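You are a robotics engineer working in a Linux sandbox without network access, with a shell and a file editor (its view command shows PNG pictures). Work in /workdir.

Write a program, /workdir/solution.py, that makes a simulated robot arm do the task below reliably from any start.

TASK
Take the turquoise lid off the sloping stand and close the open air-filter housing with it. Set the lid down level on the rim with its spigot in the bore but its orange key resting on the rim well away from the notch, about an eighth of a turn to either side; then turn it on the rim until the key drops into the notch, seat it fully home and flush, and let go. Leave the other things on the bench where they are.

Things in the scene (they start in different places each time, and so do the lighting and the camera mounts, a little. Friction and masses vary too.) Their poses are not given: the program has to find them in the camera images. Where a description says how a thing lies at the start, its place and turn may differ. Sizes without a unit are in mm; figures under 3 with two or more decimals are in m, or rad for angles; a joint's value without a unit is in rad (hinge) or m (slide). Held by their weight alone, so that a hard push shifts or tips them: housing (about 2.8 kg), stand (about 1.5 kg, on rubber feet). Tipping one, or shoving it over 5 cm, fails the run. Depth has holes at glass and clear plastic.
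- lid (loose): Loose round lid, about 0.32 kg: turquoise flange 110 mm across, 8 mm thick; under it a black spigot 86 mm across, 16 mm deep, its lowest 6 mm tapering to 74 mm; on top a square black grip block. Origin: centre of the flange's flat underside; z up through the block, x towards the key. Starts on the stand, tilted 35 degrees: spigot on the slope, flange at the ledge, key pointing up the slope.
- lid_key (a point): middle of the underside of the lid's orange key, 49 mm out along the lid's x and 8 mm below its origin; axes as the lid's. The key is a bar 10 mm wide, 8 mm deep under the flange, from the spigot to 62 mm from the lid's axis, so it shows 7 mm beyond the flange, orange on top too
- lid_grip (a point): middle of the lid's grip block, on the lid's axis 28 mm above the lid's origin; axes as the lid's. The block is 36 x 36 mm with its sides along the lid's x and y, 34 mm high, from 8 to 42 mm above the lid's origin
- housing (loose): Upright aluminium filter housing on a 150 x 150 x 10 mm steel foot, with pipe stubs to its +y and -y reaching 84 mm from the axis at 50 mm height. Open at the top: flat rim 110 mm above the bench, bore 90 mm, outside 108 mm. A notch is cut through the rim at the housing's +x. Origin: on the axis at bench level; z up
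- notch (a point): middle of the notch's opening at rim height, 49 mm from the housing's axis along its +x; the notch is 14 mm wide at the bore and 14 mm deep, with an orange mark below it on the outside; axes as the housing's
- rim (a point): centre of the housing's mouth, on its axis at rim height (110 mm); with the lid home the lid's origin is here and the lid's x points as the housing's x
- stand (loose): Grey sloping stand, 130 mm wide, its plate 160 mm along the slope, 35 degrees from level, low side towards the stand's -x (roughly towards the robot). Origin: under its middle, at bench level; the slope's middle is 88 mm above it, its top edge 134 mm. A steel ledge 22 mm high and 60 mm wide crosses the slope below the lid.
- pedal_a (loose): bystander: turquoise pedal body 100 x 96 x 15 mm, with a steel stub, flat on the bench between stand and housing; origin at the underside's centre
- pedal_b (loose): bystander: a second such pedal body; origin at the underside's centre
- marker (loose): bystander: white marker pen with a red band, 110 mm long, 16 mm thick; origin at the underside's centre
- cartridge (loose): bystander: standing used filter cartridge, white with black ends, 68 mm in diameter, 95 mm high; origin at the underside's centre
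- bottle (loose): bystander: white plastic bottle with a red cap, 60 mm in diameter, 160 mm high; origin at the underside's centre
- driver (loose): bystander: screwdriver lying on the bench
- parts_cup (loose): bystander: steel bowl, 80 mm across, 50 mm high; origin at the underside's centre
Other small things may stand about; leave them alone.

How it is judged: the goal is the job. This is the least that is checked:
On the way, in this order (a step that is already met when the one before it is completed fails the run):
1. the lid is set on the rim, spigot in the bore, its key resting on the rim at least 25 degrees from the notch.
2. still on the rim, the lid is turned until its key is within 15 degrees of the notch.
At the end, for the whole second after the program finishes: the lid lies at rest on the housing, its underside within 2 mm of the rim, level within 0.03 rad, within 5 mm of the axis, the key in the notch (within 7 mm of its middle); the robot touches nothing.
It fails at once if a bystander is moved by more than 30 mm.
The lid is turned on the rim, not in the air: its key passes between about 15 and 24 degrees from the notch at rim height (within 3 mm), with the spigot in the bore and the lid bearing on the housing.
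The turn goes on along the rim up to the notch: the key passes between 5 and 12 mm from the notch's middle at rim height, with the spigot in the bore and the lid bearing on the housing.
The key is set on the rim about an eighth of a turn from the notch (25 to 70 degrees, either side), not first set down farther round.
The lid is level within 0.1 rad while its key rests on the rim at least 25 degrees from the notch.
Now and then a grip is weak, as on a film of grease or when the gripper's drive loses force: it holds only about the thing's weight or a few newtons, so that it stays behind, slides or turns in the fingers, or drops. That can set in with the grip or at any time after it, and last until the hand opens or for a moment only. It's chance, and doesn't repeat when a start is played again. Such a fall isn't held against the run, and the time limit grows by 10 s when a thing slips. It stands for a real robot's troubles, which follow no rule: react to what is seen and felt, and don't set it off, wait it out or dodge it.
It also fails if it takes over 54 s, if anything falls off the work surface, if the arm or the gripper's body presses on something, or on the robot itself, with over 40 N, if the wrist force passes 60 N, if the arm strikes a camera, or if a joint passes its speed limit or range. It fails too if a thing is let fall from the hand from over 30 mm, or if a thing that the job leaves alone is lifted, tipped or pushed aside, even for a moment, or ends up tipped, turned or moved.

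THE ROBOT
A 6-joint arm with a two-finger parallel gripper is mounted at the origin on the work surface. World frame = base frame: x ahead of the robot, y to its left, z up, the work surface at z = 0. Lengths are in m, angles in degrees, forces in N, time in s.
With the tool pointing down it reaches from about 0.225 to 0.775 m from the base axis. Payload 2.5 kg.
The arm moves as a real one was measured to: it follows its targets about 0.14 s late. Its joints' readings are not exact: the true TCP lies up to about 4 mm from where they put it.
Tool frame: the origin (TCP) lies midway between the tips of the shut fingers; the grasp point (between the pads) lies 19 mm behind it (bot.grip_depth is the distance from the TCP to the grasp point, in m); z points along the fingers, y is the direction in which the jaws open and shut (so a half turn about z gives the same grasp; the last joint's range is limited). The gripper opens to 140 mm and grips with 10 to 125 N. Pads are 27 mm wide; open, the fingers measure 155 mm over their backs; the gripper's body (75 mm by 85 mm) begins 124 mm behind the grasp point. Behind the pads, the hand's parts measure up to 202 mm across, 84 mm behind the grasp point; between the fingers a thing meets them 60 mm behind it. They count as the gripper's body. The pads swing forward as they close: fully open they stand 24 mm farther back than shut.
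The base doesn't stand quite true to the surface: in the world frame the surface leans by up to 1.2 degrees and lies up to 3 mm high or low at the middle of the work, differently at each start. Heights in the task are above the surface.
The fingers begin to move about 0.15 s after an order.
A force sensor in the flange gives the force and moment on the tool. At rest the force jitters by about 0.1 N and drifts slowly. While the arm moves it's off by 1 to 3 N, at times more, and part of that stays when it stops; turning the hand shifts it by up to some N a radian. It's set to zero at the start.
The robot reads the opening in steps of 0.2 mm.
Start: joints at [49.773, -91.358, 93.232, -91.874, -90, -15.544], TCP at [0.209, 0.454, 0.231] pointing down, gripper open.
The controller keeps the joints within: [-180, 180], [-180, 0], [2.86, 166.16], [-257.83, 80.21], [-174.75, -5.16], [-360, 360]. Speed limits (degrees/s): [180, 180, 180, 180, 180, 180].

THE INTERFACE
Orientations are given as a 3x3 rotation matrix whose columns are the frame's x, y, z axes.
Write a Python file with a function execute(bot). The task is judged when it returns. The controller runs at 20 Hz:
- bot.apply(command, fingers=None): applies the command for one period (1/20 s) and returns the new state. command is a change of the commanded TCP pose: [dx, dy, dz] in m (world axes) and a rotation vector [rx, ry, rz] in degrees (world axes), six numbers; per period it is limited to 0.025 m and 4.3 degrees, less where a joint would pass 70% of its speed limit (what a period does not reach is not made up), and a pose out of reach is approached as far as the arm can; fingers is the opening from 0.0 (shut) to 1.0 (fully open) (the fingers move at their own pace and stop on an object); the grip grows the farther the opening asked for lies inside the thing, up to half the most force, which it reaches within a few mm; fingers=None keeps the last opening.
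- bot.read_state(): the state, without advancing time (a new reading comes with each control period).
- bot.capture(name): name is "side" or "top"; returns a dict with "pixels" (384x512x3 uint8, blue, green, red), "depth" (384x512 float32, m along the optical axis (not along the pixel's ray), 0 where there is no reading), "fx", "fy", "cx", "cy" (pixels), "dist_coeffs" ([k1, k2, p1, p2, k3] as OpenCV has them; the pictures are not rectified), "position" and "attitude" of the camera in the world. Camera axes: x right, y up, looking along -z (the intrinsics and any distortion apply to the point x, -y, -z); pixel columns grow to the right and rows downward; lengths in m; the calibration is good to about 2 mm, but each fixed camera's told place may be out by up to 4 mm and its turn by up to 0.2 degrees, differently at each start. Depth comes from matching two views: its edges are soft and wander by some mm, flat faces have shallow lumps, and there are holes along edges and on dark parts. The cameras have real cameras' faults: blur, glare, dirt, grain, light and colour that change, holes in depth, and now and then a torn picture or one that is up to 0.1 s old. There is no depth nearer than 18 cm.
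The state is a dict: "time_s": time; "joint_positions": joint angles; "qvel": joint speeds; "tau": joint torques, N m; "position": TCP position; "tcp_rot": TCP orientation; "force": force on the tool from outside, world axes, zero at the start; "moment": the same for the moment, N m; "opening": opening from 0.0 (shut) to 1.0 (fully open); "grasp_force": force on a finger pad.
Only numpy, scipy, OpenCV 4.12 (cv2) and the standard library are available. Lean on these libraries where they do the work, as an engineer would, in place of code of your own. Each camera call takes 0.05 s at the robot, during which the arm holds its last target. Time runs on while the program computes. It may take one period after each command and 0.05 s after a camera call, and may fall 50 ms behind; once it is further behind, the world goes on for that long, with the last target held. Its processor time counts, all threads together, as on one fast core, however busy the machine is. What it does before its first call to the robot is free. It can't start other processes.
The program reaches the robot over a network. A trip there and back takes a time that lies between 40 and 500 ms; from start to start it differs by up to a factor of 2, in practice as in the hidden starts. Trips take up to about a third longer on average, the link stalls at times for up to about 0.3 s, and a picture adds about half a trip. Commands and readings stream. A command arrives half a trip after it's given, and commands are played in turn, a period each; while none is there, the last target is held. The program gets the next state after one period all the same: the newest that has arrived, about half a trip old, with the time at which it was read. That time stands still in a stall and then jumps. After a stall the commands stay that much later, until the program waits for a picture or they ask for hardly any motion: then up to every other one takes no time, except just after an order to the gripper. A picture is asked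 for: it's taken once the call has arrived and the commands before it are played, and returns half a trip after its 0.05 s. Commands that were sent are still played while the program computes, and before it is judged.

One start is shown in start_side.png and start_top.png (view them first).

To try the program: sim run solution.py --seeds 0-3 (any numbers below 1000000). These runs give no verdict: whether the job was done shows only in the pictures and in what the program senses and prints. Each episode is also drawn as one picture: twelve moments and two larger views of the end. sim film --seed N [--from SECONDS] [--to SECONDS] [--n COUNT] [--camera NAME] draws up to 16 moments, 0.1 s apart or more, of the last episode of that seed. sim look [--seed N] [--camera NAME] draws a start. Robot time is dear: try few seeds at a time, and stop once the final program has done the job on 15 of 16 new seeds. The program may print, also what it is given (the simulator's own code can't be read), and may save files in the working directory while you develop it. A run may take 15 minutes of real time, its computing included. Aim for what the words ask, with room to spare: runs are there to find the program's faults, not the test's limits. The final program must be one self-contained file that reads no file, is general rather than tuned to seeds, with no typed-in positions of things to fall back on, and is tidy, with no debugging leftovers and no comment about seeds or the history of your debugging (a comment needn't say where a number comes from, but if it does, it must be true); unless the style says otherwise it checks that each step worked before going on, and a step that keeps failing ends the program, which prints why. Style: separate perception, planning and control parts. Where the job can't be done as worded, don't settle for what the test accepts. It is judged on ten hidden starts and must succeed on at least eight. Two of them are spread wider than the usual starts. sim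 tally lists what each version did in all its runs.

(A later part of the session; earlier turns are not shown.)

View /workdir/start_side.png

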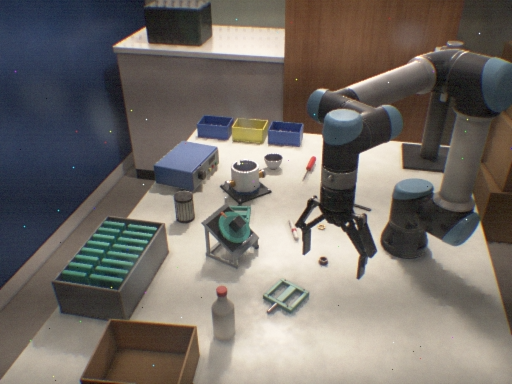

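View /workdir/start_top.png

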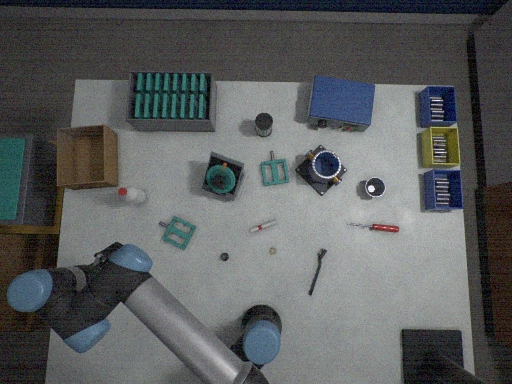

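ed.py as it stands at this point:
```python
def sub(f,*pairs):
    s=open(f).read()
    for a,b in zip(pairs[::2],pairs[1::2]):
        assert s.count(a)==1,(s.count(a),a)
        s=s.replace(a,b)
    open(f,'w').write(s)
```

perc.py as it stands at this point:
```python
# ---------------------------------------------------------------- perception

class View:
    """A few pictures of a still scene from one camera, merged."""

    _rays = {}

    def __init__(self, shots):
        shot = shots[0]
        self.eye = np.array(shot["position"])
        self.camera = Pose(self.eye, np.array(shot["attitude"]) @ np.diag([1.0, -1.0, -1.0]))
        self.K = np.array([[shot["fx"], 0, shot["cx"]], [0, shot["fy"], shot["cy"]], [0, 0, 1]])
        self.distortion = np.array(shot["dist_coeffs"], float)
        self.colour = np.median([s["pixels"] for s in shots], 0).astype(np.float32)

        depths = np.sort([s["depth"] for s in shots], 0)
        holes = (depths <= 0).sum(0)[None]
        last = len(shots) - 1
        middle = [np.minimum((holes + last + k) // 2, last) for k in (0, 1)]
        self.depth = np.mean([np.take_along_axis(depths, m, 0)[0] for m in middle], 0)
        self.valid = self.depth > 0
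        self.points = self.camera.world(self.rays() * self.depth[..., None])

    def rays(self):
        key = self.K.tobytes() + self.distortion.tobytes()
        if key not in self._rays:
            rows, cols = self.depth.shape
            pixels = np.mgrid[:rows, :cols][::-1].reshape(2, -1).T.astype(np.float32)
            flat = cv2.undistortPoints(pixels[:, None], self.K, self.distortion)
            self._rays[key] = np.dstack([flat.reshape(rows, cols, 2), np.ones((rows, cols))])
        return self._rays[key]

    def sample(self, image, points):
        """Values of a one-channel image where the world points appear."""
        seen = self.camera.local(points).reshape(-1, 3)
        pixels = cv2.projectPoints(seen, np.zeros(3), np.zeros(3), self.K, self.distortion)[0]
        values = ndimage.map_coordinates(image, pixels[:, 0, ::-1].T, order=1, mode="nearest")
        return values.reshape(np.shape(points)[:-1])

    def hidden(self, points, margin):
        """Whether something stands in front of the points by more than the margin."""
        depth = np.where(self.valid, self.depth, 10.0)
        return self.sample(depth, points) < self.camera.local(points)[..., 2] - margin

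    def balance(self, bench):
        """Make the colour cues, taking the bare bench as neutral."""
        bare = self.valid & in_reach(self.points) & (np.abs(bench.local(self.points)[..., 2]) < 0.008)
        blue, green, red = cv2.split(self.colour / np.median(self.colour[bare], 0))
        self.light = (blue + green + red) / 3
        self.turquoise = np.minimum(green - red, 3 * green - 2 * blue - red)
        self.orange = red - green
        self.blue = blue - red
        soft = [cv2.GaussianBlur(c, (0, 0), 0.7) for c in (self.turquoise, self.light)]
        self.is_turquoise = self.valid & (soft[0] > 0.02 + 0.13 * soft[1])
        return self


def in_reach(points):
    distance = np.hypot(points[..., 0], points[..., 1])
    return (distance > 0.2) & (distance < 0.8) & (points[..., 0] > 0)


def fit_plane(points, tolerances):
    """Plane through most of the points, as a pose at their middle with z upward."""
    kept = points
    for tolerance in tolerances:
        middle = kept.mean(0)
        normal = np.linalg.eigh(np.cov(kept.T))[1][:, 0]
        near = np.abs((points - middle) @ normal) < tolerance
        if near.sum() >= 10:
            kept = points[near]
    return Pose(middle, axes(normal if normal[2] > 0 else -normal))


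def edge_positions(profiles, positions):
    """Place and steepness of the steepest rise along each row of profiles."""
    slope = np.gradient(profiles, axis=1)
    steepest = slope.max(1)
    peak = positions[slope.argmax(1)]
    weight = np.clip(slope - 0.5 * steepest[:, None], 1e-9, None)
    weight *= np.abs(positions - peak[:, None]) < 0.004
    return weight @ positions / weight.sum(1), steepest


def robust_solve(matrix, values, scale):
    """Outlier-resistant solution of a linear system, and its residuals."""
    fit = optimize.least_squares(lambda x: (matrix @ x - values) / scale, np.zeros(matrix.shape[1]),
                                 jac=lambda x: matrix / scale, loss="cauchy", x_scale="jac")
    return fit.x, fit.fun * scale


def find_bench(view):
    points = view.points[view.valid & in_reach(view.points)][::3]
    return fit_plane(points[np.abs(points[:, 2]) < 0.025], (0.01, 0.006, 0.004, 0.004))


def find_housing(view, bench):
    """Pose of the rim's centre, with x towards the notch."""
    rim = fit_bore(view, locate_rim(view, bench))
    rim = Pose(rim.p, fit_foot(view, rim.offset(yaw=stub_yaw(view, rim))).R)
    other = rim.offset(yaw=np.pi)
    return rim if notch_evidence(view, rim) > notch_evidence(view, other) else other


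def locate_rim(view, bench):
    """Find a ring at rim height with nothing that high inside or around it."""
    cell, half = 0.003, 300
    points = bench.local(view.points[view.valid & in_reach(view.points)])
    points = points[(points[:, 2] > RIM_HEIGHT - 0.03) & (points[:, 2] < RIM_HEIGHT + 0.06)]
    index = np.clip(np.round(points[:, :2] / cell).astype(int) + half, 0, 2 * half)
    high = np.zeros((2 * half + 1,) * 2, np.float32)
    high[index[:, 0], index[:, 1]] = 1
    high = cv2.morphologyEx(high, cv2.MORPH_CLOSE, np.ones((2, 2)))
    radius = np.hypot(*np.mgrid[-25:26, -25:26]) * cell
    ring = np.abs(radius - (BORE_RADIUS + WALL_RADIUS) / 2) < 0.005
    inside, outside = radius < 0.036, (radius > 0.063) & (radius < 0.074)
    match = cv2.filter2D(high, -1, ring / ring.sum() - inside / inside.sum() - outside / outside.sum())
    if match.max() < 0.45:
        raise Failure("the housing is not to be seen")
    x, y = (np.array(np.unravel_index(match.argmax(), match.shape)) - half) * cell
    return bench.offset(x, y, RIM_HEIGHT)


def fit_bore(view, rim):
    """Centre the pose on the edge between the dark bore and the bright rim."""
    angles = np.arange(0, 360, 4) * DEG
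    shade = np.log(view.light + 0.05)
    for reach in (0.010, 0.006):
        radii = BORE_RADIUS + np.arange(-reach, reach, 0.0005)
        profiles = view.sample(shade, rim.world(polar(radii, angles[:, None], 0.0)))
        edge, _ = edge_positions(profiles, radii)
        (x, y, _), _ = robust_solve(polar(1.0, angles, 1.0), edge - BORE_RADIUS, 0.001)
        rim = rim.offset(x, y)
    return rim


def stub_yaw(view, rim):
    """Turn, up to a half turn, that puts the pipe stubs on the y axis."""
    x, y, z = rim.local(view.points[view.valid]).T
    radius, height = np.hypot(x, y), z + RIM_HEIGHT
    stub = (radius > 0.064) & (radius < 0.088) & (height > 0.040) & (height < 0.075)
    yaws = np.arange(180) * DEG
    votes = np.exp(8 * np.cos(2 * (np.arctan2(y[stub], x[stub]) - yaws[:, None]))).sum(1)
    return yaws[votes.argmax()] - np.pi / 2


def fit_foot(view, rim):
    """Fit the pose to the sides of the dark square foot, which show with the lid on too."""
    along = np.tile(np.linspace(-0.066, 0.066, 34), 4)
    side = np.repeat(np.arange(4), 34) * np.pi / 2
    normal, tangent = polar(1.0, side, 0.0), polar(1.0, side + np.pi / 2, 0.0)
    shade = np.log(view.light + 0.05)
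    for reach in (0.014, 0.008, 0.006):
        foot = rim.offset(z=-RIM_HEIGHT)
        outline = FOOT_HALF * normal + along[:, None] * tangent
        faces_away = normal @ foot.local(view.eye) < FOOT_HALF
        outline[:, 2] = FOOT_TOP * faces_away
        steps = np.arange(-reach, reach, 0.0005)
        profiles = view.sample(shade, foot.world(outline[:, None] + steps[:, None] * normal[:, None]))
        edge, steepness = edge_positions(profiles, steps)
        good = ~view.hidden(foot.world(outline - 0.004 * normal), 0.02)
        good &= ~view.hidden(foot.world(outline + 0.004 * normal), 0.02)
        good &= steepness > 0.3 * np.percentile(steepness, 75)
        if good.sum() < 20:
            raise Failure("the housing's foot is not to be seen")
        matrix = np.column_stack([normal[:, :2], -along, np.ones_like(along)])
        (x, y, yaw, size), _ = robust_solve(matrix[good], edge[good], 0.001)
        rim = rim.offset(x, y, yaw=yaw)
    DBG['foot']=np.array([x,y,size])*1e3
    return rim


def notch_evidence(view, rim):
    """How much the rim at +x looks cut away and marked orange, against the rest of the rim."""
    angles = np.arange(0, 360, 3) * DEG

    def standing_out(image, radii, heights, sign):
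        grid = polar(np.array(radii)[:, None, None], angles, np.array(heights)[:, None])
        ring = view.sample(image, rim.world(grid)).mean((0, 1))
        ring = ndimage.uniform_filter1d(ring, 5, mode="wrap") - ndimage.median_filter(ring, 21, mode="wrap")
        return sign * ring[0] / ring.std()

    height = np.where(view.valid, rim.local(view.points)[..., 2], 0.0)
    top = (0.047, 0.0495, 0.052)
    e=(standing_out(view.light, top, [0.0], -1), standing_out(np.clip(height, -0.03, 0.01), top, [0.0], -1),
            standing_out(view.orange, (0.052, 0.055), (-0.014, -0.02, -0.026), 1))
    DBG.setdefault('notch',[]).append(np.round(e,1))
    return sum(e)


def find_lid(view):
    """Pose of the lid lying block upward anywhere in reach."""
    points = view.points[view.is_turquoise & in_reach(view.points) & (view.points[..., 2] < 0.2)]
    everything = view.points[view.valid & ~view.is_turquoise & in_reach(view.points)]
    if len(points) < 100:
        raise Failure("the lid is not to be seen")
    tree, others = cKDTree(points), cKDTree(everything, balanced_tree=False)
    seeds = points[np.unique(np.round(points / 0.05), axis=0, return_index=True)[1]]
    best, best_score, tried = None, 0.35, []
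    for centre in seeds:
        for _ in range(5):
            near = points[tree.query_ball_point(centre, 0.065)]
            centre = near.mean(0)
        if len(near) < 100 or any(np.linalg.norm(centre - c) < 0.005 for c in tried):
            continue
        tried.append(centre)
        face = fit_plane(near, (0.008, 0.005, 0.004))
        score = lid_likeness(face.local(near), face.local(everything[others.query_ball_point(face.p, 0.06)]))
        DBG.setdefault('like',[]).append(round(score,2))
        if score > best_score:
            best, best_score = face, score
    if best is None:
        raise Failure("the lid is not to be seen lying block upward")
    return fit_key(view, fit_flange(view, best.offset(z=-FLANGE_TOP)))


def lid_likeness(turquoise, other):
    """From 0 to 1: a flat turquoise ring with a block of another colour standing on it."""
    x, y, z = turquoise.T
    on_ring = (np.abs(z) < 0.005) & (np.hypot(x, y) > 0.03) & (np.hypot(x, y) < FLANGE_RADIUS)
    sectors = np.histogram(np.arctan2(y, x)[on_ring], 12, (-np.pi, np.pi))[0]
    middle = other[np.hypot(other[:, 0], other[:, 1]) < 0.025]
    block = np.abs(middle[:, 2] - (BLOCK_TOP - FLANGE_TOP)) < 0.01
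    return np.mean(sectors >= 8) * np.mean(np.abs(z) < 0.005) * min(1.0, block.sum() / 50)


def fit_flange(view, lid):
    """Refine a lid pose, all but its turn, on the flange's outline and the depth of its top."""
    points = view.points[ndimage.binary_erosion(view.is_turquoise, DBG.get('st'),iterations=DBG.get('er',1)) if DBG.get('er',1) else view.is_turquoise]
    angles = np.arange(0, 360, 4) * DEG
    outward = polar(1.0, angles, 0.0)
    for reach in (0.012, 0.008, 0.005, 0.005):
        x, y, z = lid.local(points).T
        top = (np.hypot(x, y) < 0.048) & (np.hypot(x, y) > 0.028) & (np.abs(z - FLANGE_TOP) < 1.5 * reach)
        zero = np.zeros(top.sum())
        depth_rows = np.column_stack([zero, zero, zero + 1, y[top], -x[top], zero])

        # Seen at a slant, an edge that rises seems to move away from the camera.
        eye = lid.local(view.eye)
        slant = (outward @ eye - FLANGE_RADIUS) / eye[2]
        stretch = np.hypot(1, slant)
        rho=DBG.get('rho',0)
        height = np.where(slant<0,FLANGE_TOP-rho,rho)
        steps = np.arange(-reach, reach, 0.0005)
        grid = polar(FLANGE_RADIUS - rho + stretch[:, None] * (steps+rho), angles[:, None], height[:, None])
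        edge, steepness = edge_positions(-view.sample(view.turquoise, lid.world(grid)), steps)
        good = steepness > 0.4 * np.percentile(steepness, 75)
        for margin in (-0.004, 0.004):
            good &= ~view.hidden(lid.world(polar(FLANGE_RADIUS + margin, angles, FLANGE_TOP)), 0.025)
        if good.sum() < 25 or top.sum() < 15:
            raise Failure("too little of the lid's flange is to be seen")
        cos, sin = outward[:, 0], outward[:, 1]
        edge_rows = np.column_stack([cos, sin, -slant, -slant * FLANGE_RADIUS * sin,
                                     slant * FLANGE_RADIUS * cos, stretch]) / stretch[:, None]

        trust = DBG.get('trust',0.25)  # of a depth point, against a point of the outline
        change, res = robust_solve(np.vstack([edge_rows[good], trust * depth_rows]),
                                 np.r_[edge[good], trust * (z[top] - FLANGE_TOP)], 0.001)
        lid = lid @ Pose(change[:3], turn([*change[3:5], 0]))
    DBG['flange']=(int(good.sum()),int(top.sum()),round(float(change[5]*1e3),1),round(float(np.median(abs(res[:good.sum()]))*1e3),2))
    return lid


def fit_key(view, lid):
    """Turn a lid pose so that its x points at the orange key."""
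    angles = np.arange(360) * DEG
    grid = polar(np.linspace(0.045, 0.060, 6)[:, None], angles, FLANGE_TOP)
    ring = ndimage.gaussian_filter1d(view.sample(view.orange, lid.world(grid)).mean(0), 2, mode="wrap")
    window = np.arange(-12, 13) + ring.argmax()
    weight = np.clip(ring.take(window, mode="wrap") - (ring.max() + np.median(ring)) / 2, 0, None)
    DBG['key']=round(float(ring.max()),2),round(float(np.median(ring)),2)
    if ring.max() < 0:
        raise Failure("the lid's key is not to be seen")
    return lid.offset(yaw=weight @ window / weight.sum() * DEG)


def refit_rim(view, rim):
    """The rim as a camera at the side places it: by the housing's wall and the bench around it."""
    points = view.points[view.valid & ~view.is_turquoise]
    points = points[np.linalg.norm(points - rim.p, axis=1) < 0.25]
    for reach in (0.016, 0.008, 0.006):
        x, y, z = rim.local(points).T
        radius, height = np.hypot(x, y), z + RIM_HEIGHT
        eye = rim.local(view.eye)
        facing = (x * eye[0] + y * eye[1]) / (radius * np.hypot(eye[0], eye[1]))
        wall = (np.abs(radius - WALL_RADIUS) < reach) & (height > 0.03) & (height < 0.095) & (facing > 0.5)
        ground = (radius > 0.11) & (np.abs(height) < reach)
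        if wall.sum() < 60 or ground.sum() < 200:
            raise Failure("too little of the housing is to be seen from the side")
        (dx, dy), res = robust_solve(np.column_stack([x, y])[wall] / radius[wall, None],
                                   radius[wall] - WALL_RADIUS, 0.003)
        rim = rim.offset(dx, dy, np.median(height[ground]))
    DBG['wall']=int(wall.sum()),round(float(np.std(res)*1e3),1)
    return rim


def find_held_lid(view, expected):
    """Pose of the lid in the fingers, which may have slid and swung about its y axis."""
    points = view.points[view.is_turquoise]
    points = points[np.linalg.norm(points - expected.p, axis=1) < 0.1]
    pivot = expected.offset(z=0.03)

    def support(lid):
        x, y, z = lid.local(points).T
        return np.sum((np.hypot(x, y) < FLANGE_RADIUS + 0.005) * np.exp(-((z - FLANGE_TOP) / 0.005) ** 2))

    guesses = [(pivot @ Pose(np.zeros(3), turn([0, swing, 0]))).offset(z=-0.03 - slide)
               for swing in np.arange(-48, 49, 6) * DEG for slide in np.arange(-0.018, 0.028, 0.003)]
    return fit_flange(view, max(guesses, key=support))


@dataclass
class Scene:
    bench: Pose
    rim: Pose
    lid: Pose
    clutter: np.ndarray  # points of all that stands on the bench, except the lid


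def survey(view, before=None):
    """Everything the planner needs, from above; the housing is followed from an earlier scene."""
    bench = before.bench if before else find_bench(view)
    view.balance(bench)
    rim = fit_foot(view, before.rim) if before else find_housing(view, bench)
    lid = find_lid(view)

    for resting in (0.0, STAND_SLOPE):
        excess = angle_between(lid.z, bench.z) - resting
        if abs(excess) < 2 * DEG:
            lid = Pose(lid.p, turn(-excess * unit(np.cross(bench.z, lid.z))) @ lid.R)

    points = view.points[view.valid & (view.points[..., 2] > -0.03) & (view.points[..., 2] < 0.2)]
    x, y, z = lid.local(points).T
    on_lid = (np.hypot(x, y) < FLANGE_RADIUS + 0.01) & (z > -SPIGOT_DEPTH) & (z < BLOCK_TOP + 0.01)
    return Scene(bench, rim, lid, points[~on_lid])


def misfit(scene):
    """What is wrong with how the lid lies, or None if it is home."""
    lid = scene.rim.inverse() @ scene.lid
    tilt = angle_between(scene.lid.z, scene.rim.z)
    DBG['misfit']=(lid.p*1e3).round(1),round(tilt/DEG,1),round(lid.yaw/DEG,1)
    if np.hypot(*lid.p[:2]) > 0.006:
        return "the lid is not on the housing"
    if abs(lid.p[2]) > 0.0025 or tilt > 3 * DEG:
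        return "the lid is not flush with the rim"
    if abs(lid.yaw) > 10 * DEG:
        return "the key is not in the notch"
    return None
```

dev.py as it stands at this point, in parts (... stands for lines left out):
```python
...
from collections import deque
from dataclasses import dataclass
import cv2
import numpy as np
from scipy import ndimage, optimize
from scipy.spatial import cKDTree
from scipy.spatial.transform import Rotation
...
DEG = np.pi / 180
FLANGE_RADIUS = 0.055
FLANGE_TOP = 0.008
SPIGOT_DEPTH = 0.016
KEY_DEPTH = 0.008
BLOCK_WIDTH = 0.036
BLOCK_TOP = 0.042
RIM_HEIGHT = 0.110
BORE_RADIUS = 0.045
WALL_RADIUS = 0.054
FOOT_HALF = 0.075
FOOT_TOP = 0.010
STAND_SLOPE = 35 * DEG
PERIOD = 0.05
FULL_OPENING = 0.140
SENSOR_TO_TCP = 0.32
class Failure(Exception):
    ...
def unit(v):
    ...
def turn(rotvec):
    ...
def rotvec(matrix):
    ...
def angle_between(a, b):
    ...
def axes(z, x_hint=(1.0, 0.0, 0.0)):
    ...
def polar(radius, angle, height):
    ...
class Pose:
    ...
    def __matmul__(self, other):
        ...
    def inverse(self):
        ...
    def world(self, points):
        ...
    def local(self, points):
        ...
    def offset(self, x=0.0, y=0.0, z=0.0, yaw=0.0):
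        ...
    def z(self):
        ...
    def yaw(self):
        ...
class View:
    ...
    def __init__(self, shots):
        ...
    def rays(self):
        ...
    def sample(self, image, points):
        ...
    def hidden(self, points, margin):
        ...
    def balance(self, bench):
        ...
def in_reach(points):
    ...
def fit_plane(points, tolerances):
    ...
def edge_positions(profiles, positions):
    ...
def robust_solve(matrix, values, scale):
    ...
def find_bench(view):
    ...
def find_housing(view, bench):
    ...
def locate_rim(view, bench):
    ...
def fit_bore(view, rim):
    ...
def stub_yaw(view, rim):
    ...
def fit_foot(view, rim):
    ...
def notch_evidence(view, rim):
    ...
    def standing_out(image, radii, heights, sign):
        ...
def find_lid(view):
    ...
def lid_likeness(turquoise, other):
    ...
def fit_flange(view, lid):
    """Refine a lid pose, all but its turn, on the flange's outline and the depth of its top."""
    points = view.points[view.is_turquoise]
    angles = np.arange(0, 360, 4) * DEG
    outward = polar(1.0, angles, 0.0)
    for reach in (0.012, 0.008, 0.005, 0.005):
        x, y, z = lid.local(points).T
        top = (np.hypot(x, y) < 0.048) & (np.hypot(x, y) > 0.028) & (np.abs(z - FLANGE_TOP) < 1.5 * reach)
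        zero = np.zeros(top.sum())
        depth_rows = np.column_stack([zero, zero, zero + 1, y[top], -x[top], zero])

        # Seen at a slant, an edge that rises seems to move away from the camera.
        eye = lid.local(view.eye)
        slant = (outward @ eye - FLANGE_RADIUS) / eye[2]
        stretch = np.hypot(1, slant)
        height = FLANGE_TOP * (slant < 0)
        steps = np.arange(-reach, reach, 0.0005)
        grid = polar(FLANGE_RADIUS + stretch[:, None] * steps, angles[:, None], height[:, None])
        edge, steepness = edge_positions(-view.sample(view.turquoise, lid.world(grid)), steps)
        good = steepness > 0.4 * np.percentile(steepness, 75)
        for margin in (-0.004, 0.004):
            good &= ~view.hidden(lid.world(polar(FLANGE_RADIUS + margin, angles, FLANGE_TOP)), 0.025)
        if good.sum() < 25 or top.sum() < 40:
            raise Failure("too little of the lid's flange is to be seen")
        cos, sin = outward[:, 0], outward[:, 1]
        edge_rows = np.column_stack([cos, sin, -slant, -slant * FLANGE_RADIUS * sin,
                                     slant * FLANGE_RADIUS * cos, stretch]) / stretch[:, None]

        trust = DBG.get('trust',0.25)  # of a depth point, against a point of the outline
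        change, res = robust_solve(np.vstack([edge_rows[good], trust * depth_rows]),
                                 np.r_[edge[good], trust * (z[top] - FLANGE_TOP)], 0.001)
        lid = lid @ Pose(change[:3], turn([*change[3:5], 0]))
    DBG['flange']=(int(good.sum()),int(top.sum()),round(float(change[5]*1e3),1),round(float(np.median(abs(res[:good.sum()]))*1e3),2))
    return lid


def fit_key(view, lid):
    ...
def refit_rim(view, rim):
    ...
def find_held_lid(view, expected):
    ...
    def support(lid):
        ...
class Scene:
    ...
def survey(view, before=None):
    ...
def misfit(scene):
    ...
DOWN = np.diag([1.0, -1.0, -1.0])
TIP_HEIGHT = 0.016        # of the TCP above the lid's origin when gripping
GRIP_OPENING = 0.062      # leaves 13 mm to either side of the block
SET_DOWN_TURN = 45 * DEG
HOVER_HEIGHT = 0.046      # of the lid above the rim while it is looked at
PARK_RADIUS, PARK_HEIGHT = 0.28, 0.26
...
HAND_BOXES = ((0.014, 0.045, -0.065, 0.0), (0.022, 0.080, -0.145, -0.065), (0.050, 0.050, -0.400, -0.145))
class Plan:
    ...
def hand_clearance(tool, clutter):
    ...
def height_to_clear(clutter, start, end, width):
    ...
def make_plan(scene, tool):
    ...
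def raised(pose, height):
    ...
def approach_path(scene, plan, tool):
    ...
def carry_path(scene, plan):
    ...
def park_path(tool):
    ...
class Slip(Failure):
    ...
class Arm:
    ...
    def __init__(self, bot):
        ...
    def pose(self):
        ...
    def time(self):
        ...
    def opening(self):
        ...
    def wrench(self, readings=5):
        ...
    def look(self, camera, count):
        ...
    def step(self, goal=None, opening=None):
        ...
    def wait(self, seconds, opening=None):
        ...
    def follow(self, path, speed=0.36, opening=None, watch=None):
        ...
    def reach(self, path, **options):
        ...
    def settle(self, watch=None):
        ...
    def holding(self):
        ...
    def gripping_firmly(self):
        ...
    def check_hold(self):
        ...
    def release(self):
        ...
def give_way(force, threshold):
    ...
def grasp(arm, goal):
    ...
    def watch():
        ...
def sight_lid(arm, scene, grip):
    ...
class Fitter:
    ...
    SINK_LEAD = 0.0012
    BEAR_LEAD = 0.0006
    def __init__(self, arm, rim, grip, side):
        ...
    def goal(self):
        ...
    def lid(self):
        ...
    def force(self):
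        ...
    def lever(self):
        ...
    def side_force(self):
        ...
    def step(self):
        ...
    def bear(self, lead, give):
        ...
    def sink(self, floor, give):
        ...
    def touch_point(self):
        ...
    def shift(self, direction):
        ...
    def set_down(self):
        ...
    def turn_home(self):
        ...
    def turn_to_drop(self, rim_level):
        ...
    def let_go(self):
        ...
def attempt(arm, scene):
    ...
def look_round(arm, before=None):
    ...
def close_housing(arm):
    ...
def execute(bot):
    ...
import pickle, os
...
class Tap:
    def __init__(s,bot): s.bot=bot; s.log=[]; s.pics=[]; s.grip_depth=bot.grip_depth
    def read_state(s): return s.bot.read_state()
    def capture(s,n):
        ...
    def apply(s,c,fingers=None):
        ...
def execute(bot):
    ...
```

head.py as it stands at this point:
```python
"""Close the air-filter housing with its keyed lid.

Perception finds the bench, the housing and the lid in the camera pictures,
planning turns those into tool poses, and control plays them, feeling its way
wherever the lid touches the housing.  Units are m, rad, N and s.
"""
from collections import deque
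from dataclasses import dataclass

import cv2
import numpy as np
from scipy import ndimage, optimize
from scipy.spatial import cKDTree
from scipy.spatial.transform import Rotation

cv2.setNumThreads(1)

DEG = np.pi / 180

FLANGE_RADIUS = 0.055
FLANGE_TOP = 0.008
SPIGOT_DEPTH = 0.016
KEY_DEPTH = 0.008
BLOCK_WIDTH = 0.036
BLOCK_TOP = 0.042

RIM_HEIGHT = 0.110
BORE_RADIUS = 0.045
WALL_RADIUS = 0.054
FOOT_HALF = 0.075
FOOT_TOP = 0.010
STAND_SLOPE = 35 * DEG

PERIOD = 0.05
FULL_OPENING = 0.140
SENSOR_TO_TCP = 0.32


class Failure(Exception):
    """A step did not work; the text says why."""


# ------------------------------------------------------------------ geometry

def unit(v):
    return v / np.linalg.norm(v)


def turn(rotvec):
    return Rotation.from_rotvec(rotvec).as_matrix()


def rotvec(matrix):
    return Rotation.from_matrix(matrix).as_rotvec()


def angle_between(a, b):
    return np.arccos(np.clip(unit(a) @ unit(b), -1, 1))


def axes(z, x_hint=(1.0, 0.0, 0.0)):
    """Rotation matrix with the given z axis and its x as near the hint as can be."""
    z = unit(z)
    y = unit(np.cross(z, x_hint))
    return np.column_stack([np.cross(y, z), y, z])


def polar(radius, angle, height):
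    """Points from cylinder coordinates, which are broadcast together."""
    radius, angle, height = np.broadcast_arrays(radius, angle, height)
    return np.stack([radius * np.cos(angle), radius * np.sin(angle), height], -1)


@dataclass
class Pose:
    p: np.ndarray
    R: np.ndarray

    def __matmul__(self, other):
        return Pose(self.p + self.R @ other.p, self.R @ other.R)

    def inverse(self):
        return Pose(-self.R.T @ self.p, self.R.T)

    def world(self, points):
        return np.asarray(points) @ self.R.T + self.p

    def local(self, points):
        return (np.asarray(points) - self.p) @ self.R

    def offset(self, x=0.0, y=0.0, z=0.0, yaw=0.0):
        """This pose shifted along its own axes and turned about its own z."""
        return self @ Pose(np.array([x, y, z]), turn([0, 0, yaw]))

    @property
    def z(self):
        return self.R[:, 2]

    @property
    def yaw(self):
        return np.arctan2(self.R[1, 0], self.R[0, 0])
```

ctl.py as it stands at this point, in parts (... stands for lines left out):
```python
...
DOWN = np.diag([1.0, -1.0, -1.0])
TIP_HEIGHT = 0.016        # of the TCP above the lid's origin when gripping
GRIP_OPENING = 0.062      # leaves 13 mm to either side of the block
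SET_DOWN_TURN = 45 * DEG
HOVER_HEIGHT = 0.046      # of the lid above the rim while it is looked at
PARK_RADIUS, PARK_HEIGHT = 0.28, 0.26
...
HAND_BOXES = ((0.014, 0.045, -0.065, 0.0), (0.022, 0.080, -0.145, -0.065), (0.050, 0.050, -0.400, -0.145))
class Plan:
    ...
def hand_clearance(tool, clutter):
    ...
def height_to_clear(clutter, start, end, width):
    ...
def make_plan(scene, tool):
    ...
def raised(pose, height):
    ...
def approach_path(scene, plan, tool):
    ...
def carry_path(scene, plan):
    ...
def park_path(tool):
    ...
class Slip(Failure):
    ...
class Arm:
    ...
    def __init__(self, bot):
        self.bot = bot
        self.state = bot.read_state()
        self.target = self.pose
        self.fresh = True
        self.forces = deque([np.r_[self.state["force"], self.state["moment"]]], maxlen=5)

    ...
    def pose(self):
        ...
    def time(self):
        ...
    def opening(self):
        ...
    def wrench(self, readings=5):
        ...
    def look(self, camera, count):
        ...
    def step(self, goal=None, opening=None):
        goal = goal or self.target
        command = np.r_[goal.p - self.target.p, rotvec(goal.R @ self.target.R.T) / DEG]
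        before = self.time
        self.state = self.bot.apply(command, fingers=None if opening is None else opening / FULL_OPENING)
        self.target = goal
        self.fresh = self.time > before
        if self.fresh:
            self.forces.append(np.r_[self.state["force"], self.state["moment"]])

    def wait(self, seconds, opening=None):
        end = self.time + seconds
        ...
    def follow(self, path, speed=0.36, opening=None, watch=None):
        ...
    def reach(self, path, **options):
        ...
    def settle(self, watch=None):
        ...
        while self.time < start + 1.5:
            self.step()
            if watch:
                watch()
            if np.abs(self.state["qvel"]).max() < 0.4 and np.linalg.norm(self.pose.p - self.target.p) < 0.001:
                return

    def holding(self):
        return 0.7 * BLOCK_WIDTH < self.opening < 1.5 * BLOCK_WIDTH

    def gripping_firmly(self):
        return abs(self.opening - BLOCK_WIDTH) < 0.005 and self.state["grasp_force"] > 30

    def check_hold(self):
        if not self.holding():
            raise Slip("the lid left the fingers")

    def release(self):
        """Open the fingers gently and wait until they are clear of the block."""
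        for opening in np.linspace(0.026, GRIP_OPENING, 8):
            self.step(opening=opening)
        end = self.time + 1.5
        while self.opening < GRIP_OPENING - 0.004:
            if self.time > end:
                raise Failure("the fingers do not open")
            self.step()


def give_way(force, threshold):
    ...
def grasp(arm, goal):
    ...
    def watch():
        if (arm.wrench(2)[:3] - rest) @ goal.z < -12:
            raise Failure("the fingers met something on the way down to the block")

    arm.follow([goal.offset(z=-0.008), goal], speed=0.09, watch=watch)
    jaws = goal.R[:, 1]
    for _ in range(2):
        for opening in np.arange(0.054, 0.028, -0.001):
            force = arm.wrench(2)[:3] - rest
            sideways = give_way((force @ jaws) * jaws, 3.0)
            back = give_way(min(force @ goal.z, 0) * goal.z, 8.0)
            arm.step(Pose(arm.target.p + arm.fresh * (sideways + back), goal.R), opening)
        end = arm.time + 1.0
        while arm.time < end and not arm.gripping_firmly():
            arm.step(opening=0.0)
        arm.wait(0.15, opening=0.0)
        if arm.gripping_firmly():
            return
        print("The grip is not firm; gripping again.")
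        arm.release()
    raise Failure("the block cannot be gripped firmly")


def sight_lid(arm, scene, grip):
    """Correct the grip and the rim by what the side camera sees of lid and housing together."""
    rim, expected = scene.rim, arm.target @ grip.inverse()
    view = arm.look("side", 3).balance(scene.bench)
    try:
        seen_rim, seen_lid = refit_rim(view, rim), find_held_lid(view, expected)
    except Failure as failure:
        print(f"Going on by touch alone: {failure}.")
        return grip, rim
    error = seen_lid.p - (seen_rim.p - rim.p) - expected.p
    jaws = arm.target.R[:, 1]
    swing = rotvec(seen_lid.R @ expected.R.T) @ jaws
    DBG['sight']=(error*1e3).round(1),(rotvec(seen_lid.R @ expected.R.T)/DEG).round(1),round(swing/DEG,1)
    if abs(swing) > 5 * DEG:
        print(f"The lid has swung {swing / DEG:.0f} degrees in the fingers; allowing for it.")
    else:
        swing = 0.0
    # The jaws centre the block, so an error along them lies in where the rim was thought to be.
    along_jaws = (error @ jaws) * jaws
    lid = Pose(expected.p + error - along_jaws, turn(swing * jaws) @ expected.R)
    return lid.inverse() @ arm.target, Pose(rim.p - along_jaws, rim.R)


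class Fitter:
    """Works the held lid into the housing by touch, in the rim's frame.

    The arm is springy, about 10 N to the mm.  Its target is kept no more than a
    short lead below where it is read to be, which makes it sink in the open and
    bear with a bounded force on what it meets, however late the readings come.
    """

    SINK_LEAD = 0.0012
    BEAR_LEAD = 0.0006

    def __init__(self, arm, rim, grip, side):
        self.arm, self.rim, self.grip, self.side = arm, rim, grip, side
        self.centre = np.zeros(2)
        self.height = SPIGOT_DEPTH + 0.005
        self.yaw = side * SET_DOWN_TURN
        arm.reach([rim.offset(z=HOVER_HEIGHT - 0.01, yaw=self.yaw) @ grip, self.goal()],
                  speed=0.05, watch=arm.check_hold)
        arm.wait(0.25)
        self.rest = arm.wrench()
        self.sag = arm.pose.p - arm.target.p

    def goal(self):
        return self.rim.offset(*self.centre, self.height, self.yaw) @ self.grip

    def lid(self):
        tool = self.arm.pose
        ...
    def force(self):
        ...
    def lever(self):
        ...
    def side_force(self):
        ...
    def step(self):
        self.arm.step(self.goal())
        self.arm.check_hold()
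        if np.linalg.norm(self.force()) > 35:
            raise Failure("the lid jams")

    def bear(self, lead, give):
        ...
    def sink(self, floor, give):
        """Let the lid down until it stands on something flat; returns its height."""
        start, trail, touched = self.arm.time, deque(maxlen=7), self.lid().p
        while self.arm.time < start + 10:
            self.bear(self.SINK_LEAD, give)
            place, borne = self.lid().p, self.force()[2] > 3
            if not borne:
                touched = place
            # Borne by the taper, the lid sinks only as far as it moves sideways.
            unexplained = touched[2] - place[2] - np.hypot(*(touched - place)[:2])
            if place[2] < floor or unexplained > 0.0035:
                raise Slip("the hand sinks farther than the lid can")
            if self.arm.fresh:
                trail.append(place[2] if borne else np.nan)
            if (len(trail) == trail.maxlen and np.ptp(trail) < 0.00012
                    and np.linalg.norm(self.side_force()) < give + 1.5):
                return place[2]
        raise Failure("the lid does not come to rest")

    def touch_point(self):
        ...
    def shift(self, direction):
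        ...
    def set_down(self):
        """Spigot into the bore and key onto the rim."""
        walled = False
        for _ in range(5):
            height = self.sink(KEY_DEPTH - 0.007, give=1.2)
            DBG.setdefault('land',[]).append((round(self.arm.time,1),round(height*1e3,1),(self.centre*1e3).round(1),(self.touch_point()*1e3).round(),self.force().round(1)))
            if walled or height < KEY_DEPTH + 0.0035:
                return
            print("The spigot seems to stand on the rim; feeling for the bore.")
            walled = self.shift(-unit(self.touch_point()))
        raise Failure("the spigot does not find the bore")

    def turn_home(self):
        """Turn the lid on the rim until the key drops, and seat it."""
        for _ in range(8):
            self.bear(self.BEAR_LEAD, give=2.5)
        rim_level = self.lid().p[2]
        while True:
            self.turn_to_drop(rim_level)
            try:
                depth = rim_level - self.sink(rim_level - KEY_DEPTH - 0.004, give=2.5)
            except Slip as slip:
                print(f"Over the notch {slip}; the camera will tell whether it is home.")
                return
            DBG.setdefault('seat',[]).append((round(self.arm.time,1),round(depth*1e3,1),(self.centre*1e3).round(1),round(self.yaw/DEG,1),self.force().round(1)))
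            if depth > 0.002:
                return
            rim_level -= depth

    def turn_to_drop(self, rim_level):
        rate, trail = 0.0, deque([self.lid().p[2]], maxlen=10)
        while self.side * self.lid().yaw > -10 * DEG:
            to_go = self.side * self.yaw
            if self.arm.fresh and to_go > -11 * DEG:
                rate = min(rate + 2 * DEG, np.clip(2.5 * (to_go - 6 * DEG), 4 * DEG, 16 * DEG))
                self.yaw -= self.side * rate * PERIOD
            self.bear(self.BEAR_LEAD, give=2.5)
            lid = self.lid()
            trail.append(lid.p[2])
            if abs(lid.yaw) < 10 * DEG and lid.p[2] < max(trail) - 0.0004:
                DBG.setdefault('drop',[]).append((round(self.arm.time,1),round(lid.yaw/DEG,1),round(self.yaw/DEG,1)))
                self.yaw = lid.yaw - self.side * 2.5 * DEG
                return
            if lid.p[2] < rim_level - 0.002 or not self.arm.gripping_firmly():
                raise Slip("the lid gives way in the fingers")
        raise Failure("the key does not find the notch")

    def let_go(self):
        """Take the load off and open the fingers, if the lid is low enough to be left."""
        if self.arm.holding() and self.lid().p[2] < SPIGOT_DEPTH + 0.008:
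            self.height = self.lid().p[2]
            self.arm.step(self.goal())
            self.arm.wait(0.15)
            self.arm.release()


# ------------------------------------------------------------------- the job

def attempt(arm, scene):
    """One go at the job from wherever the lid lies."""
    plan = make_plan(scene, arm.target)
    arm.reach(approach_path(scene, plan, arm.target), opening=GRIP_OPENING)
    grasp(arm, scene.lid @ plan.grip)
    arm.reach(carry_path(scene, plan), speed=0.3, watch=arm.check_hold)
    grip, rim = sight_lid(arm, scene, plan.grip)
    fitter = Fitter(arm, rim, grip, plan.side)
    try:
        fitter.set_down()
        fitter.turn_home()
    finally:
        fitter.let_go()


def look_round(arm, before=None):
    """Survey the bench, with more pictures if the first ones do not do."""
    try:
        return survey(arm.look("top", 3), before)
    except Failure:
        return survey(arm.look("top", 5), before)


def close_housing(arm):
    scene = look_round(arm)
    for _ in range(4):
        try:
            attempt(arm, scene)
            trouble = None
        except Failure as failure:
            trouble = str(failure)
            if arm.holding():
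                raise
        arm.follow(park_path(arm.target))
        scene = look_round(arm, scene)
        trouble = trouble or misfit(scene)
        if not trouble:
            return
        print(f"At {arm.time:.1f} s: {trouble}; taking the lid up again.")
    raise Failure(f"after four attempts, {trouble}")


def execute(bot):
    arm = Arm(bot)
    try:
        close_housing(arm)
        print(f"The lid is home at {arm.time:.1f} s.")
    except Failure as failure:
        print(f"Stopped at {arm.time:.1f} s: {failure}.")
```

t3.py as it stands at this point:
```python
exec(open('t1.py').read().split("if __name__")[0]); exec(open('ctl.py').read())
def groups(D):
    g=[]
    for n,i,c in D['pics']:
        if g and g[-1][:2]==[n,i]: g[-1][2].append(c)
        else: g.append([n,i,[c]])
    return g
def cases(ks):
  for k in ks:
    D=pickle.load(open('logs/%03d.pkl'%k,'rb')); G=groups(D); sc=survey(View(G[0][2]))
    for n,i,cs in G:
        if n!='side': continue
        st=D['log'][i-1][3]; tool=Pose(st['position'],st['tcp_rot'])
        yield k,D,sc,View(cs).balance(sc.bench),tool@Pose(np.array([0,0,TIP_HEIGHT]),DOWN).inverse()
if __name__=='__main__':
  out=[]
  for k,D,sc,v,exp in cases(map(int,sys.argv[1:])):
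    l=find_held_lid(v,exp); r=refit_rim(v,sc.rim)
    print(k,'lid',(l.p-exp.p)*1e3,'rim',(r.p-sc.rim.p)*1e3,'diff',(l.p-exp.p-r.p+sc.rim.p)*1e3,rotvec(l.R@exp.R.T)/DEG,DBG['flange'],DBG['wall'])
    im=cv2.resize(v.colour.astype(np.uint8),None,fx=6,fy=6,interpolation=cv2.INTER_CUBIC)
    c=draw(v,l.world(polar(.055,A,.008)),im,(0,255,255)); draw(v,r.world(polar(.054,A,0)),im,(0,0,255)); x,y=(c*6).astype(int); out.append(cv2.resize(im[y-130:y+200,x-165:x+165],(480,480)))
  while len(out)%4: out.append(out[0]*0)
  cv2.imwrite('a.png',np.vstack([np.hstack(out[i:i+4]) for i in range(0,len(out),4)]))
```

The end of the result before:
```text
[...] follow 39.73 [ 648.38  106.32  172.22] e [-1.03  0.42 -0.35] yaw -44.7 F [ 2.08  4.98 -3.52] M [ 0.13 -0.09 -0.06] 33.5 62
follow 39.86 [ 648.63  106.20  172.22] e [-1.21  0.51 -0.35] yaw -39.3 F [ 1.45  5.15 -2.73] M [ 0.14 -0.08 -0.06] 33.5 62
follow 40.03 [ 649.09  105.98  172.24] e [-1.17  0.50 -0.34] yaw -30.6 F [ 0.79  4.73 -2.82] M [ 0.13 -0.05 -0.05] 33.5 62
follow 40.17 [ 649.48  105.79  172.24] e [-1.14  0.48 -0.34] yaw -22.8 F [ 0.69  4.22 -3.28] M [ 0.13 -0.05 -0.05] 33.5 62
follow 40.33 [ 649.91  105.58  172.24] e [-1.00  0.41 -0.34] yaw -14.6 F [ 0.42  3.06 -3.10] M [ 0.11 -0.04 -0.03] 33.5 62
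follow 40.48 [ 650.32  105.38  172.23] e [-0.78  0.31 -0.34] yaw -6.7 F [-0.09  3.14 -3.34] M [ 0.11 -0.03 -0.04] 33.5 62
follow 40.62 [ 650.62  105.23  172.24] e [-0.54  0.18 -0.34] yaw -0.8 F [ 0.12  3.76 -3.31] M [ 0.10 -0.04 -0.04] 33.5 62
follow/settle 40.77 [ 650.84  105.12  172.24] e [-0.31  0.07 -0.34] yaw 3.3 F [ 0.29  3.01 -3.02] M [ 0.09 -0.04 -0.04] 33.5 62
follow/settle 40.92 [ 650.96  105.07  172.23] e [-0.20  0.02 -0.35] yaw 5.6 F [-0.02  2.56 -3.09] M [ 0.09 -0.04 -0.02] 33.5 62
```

```bash
cd /workdir; python3 - <<'E'
from ed import sub
sub('perc.py',
"view.points[ndimage.binary_erosion(view.is_turquoise, DBG.get('st'),iterations=DBG.get('er',1)) if DBG.get('er',1) else view.is_turquoise]","view.points[view.is_turquoise]",
'''        rho=DBG.get('rho',0)
        height = np.where(slant<0,FLANGE_TOP-rho,rho)
''','''        height = FLANGE_TOP * (slant < 0)
''',
"FLANGE_RADIUS - rho + stretch[:, None] * (steps+rho)","FLANGE_RADIUS + stretch[:, None] * steps",
"top.sum() < 15","top.sum() < 30","DBG.get('trust',0.25)","0.25")
s=open('perc.py').read()
a=s.index('def find_lid(view)'); b=s.index('def fit_flange')
s=s[:a]+'''def find_lid(view):
    """Pose of the lid lying block upward anywhere in reach."""
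    height = view.points[..., 2].astype(np.float32)
    wanted = view.valid & in_reach(view.points) & (height < 0.2)
    turquoise = wanted & view.is_turquoise
    share = cv2.blur(turquoise.astype(np.float32), (25, 25))
    rise = height - cv2.blur(height * turquoise, (25, 25)) / np.maximum(share, 1e-3)
    blocks, count = ndimage.label(wanted & ~turquoise & (share > 0.2) & (rise > 0.015) & (rise < 0.055))
    sizes = np.bincount(blocks.ravel(), minlength=count + 1)
    flange_points = view.points[turquoise]
    guesses = [lid_under(view.points[blocks == label], flange_points)
               for label in range(1, count + 1) if sizes[label] >= 30]
    DBG['like']=[round(float(g[0]),2) for g in guesses]
    likeness, lid = max(guesses, key=lambda guess: guess[0], default=(0, None))
    if likeness < 0.4:
        raise Failure("the lid is not to be seen lying block upward")
    return fit_key(view, fit_flange(view, lid))


def lid_under(block, turquoise):
    """Take the points for the grip block: how like a flange is what lies under it (0 to 1), and its pose."""
    rise = BLOCK_TOP - FLANGE_TOP
    top = np.median(block, 0)
    face = Pose(top - [0, 0, rise], np.eye(3))
    for radius in (0.06, 0.053, 0.053):
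        near = turquoise[np.linalg.norm(turquoise - face.p, axis=1) < radius]
        if len(near) < 100:
            return 0.0, None
        plane = fit_plane(near, (0.008, 0.005, 0.004))
        on_top = np.abs(plane.local(block)[:, 2] - rise) < 0.008
        if on_top.sum() < 20:
            return 0.0, None
        top = block[on_top].mean(0)
        face = Pose(top - plane.local(top)[2] * plane.z, plane.R)
    x, y, z = face.local(near).T
    flat = np.abs(z) < 0.005
    sectors = np.histogram(np.arctan2(y, x)[flat & (np.hypot(x, y) > 0.03)], 12, (-np.pi, np.pi))[0]
    return np.mean(sectors >= 8) * flat.mean(), face.offset(z=-FLANGE_TOP)


'''+s[b:]
open('perc.py','w').write(s)
sub('head.py',"from scipy.spatial import cKDTree\n","")

s=open('ctl.py').read()
a=s.index('def sight_lid'); b=s.index('class Fitter')
s=s[:a]+s[b:]
s=s[:s.index('# ------------------------------------------------------------------- the job')]+'''# ------------------------------------------------------------------- the job

def look_round(arm, before=None):
    """Survey the bench, with more pictures if the first ones do not do."""
    try:
        return survey(arm.look("top", 3), before)
    except Failure:
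        return survey(arm.look("top", 5), before)


def land(arm, scene, plan):
    """Bring the carried lid down on the rim; returns the fitter that has it, and whether it slipped."""
    hover, slipped = arm.target, False
    for _ in range(3):
        slipped |= arm.grip_changed
        arm.note_grip()
        try:
            view = arm.look("side", 3)
            sighting = sight_lid(view, scene, hover, plan.grip, slipped)
        except Failure as failure:
            print(f"Going on by touch alone: {failure}.")
            sighting = Sighting(plan.grip, scene.rim, swung=False, seen=False)
        fitter = Fitter(arm, sighting, plan.side)
        try:
            fitter.set_down()
            return fitter, slipped or sighting.swung
        except Failure as failure:
            if fitter.let_go() or not arm.holding():
                raise
            print(f"At {arm.time:.1f} s: {failure}; looking at it again.")
            arm.reach([hover], speed=0.1, watch=arm.check_hold)
    raise Failure("the lid cannot be set on the rim")


def attempt(arm, scene):
    """One go at the job from wherever the lid lies; tells whether it was felt to go fully home."""
    plan = make_plan(scene, arm.target)
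    arm.reach(approach_path(scene, plan, arm.target), opening=GRIP_OPENING)
    grasp(arm, scene.lid @ plan.grip)
    arm.reach(carry_path(scene, plan), speed=0.3, watch=arm.check_hold)
    fitter, slipped = land(arm, scene, plan)
    try:
        if slipped:
            raise Slip("the lid no longer sits square in the fingers")
        return fitter.turn_home()
    finally:
        fitter.let_go()


def close_housing(arm):
    scene = look_round(arm)
    for _ in range(4):
        trouble, felt_home = None, False
        try:
            felt_home = attempt(arm, scene)
        except Failure as failure:
            if arm.holding():
                raise
            trouble = str(failure)
        if felt_home and arm.time > LAST_LOOK_BY:
            arm.follow(park_path(arm.target)[:1])
            print("The lid was felt to go home; there is no time to look at it.")
            return
        arm.follow(park_path(arm.target))
        scene = look_round(arm, scene)
        trouble = trouble or misfit(scene)
        if not trouble:
            print("The lid is home and flush.")
            return
        print(f"At {arm.time:.1f} s: {trouble}; taking the lid up again.")
    raise Failure(f"after four attempts, {trouble}")


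def execute(bot):
    arm = Arm(bot)
    try:
        close_housing(arm)
    except Failure as failure:
        print(f"Stopped at {arm.time:.1f} s: {failure}.")
'''
open('ctl.py','w').write(s)
open('perc.py','a').write('''@dataclass
class Sighting:
    grip: Pose   # the tool in the lid's frame
    rim: Pose
    swung: bool  # whether the lid has turned in the fingers
    seen: bool   # if not, grip and rim are only as planned


def sight_lid(view, scene, tool, grip, slipped):
    """Correct the grip and the rim by what the side camera sees of lid and housing together."""
    view.balance(scene.bench)
    rim, expected = scene.rim, tool @ grip.inverse()
    seen_rim, seen_lid = refit_rim(view, rim), find_held_lid(view, expected)
    error = seen_lid.p - (seen_rim.p - rim.p) - expected.p

    # From the side the flange looks tipped a little towards the camera, and its tilt is rough.
    jaws = tool.R[:, 1]
    false_tilt = 3 * DEG * unit(np.cross(expected.z, view.eye - expected.p))
    swing = (rotvec(seen_lid.R @ expected.R.T) - false_tilt) @ jaws
    swung = abs(swing) > (2.5 if slipped else 6.0) * DEG
    DBG.setdefault('sight',[]).append(((error*1e3).round(1),(rotvec(seen_lid.R @ expected.R.T)/DEG).round(1),round(swing/DEG,1)))

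    # The jaws centre the block, so an error along them lies in where the rim was thought to be.
    along_jaws = (error @ jaws) * jaws
    lid = Pose(expected.p + error - along_jaws, turn(swung * swing * jaws) @ expected.R)
    return Sighting(lid.inverse() @ tool, Pose(rim.p - along_jaws, rim.R), swung, seen=True)


''')
sub('head.py',"PERIOD = 0.05\n","PERIOD = 0.05\nLAST_LOOK_BY = 48.0  # a later check by camera could run past the time limit\n")
sub('ctl.py',
'''        self.fresh = True
''','''        self.fresh = True
        self.note_grip()
''',
'''            self.forces.append(np.r_[self.state["force"], self.state["moment"]])
''','''            self.forces.append(np.r_[self.state["force"], self.state["moment"]])
        opening, squeeze = self.feel
        self.grip_changed |= abs(self.opening - opening) > 0.0005 or abs(self.state["grasp_force"] - squeeze) > 5
''',
'''    def holding(self):''','''    def note_grip(self):
        """Remember how the grip feels; a slip shows as a change in opening or pad force."""
        self.feel = self.opening, self.state["grasp_force"]
        self.grip_changed = False

    def holding(self):''',
'''    def release(self):''','''    def check_grip(self):
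        self.check_hold()
        if self.grip_changed:
            raise Slip("the lid shifted in the fingers")

    def release(self):''',
'''        arm.wait(0.15, opening=0.0)
        if arm.gripping_firmly():
            return
''','''        arm.wait(0.25, opening=0.0)
        if arm.gripping_firmly():
            arm.note_grip()
            return
''',
'''    def __init__(self, arm, rim, grip, side):
        self.arm, self.rim, self.grip, self.side = arm, rim, grip, side
        self.centre = np.zeros(2)
        self.height = SPIGOT_DEPTH + 0.005
        self.yaw = side * SET_DOWN_TURN
        arm.reach([rim.offset(z=HOVER_HEIGHT - 0.01, yaw=self.yaw) @ grip, self.goal()],
                  speed=0.05, watch=arm.check_hold)
        arm.wait(0.25)
        self.rest = arm.wrench()
        self.sag = arm.pose.p - arm.target.p
''','''    def __init__(self, arm, sighting, side):
        self.arm, self.side = arm, side
        self.rim, self.grip, self.seen = sighting.rim, sighting.grip, sighting.seen
        self.centre = np.zeros(2)
        self.height = SPIGOT_DEPTH + 0.004 if self.seen else HOVER_HEIGHT - 0.01
        self.yaw = side * SET_DOWN_TURN
        self.tare()

    def tare(self):
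        """Take the readings as they are with the lid hanging free."""
        self.rest = self.arm.wrench()
        self.sag = self.arm.pose.p - self.arm.target.p
''',
'''        self.arm.step(self.goal())
        self.arm.check_hold()
''','''        self.arm.step(self.goal())
        self.arm.check_grip()
''',
"start + 10:","start + 15:",
'''        walled = False
        for _ in range(5):
            height = self.sink(KEY_DEPTH - 0.007, give=1.2)
''','''        above = self.rim.offset(z=HOVER_HEIGHT - 0.01, yaw=self.yaw) @ self.grip
        self.arm.reach([above, self.goal()], speed=0.05, watch=self.arm.check_grip)
        self.arm.wait(0.2)
        self.tare()
        walled = False
        for _ in range(4):
            height = self.sink(KEY_DEPTH - (0.0045 if self.seen else 0.009), give=1.2)
''',
'''            print("The spigot seems to stand on the rim; feeling for the bore.")
            walled = self.shift(-unit(self.touch_point()))
''','''            touch = unit(self.touch_point())
            if self.seen and touch @ polar(1.0, self.yaw, 0.0)[:2] > np.cos(30 * DEG):
                raise Slip("the key meets the rim too early")
            print("The spigot seems to stand on the rim; feeling for the bore.")
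            walled = self.shift(-touch)
''',
'''key drops, and seat it."""''','''key drops, and seat it; tells whether it went all the way."""''',
'''                print(f"Over the notch {slip}; the camera will tell whether it is home.")
                return
''','''                print(f"Over the notch {slip}; the camera will tell whether it is home.")
                return False
''',
'''            if depth > 0.002:
                return
''','''            if depth > 0.002:
                return depth > KEY_DEPTH - 0.0025
''',
"rim_level - 0.002 or not self.arm.gripping_firmly():","rim_level - 0.002:",
'''        """Take the load off and open the fingers, if the lid is low enough to be left."""
        if self.arm.holding() and self.lid().p[2] < SPIGOT_DEPTH + 0.008:
            self.height = self.lid().p[2]
            self.arm.step(self.goal())
            self.arm.wait(0.15)
            self.arm.release()
''','''        """If the housing has the lid, take the load off and open the fingers; tells whether it did."""
        height = self.lid().p[2]
        borne = self.force()[2] > 3 and height < SPIGOT_DEPTH + 0.008
        if not self.arm.holding() or not (borne or height < SPIGOT_DEPTH - 0.002):
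            return False
        self.height = height
        self.arm.step(self.goal())
        self.arm.wait(0.15)
        self.arm.release()
        return True
''')
E
cat > t6.py <<'E'
exec(open('t3.py').read().split("if __name__=='__main__':\n  out=[]\n  for k,D")[0])
import glob
for f in sorted(glob.glob('logs/*'))[int(sys.argv[1]):]:
    D=pickle.load(open(f,'rb')); sc=None
    for n,i,cs in groups(D):
        if n!='top': continue
        t=time.process_time()
        try:
            sc=survey(View(cs),sc); m=misfit(sc); print(f,DBG['like'],DBG['flange'],DBG['key'],DBG['misfit'],m,'%.2f'%(time.process_time()-t))
        except Failure as e: print(f,'FAIL',e,DBG.get('like'))
E
OMP_NUM_THREADS=1 python3 t6.py 0
```

```text
logs/000.pkl [0.82] (90, 258, -0.4, 0.58) (0.15, -0.21) (array([ 261.5, -306.4,   -8.6]), np.float64(35.0), np.float64(72.8)) the lid is not on the housing 1.59
logs/000.pkl [0.91] (90, 343, -0.9, 0.58) (0.17, -0.18) (array([-0.6, -1.7,  1. ]), np.float64(0.0), np.float64(1.5)) None 0.34
logs/001.pkl [0.85] (90, 317, -0.1, 0.69) (0.15, -0.25) (array([ 424.4, -317. ,   -8.8]), np.float64(35.0), np.float64(-4.0)) the lid is not on the housing 0.42
logs/001.pkl [0.86] (90, 352, -0.2, 0.82) (0.13, -0.22) (array([-2.7, -0.6,  0.5]), np.float64(0.0), np.float64(1.0)) None 0.34
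logs/002.pkl [0.82] (90, 253, -0.6, 0.6) (0.13, -0.16) (array([271.7, 406.4,  -8.6]), np.float64(35.0), np.float64(-56.5)) the lid is not on the housing 0.39
logs/002.pkl [0.87] (90, 318, -0.4, 0.59) (0.14, -0.21) (array([0.8, 1.9, 0.1]), np.float64(0.0), np.float64(-3.7)) None 0.17
logs/003.pkl [0.72] (90, 248, -0.6, 0.58) (0.21, -0.16) (array([-21.6, 591.7,  -9. ]), np.float64(35.0), np.float64(-13.9)) the lid is not on the housing 0.39
logs/003.pkl [0.86] (90, 339, -0.6, 0.5) (0.18, -0.24) (array([-0.9,  0.4, -0.4]), np.float64(0.0), np.float64(-0.7)) None 0.15
logs/004.pkl [0.82] (90, 281, -0.5, 0.41) (0.16, -0.24) (array([ 218.7, -244.4,   -9.7]), np.float64(35.0), np.float64(34.9)) the lid is not on the housing 0.63
logs/004.pkl [0.85] (89, 358, -0.0, 0.64) (0.14, -0.21) (array([-0.2, -1.7,  0.1]), np.float64(0.0), np.float64(3.2)) None 0.16
logs/005.pkl [0.84] (89, 256, -0.8, 0.53) (0.17, -0.22) (array([-179.1,  465.4,   -9.2]), np.float64(35.0), np.float64(-11.9)) the lid is not on the housing 0.40
logs/005.pkl [0.85] (90, 312, -0.4, 0.44) (0.1, -0.2) (array([-12.2,   9.9,  14.7]), np.float64(6.0), np.float64(-45.6)) the lid is not on the housing 0.14
logs/006.pkl [0.85] (90, 289, -0.3, 0.42) (0.15, -0.17) (array([-348. ,  356.9,   -8.3]), np.float64(35.0), np.float64(43.2)) the lid is not on the housing 0.56
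logs/006.pkl [0.88] (90, 330, -0.7, 0.49) (0.14, -0.24) (array([-0.3, -1.4,  0.1]), np.float64(0.0), np.float64(2.9)) None 0.16
logs/007.pkl [0.85] (90, 297, -0.3, 0.44) (0.13, -0.21) (array([-213. , -495.5,   -9.2]), np.float64(35.0), np.float64(-37.9)) the lid is not on the housing 0.26
logs/007.pkl [0.87] (90, 341, -0.8, 0.64) (0.13, -0.21) (array([-1.4,  0.1,  0.2]), np.float64(0.0), np.float64(-0.1)) None 0.14
logs/008.pkl [0.94] (90, 298, -0.8, 0.44) (0.07, -0.17) (array([ 154.8, -177.7,   -9.4]), np.float64(35.0), np.float64(30.5)) the lid is not on the housing 0.44
logs/008.pkl [0.84] (90, 312, -0.9, 0.57) (0.1, -0.16) (array([-0.5, -1.5,  4.4]), np.float64(4.1), np.float64(-13.0)) the lid is not flush with the rim 0.13
logs/008.pkl [0.81] (90, 305, -0.8, 0.59) (0.09, -0.16) (array([ 0. , -2.1,  0.6]), np.float64(0.0), np.float64(3.1)) None 0.13
logs/009.pkl [0.85] (90, 303, -0.2, 0.79) (0.16, -0.27) (array([140.7, 353.4,  -9.1]), np.float64(35.0), np.float64(4.3)) the lid is not on the housing 0.22
logs/009.pkl [0.87] (90, 314, -0.6, 0.64) (0.15, -0.22) (array([0.9, 1.2, 0.3]), np.float64(0.0), np.float64(-1.4)) None 0.12
logs/010.pkl [0.77] (90, 257, -0.5, 0.44) (0.18, -0.26) (array([  89.4, -330.3,   -8.9]), np.float64(35.0), np.float64(42.3)) the lid is not on the housing 0.25
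logs/010.pkl [0.82] (90, 325, -0.4, 0.51) (0.14, -0.24) (array([-1. , -1.6,  0.5]), np.float64(0.0), np.float64(2.3)) None 0.14
```

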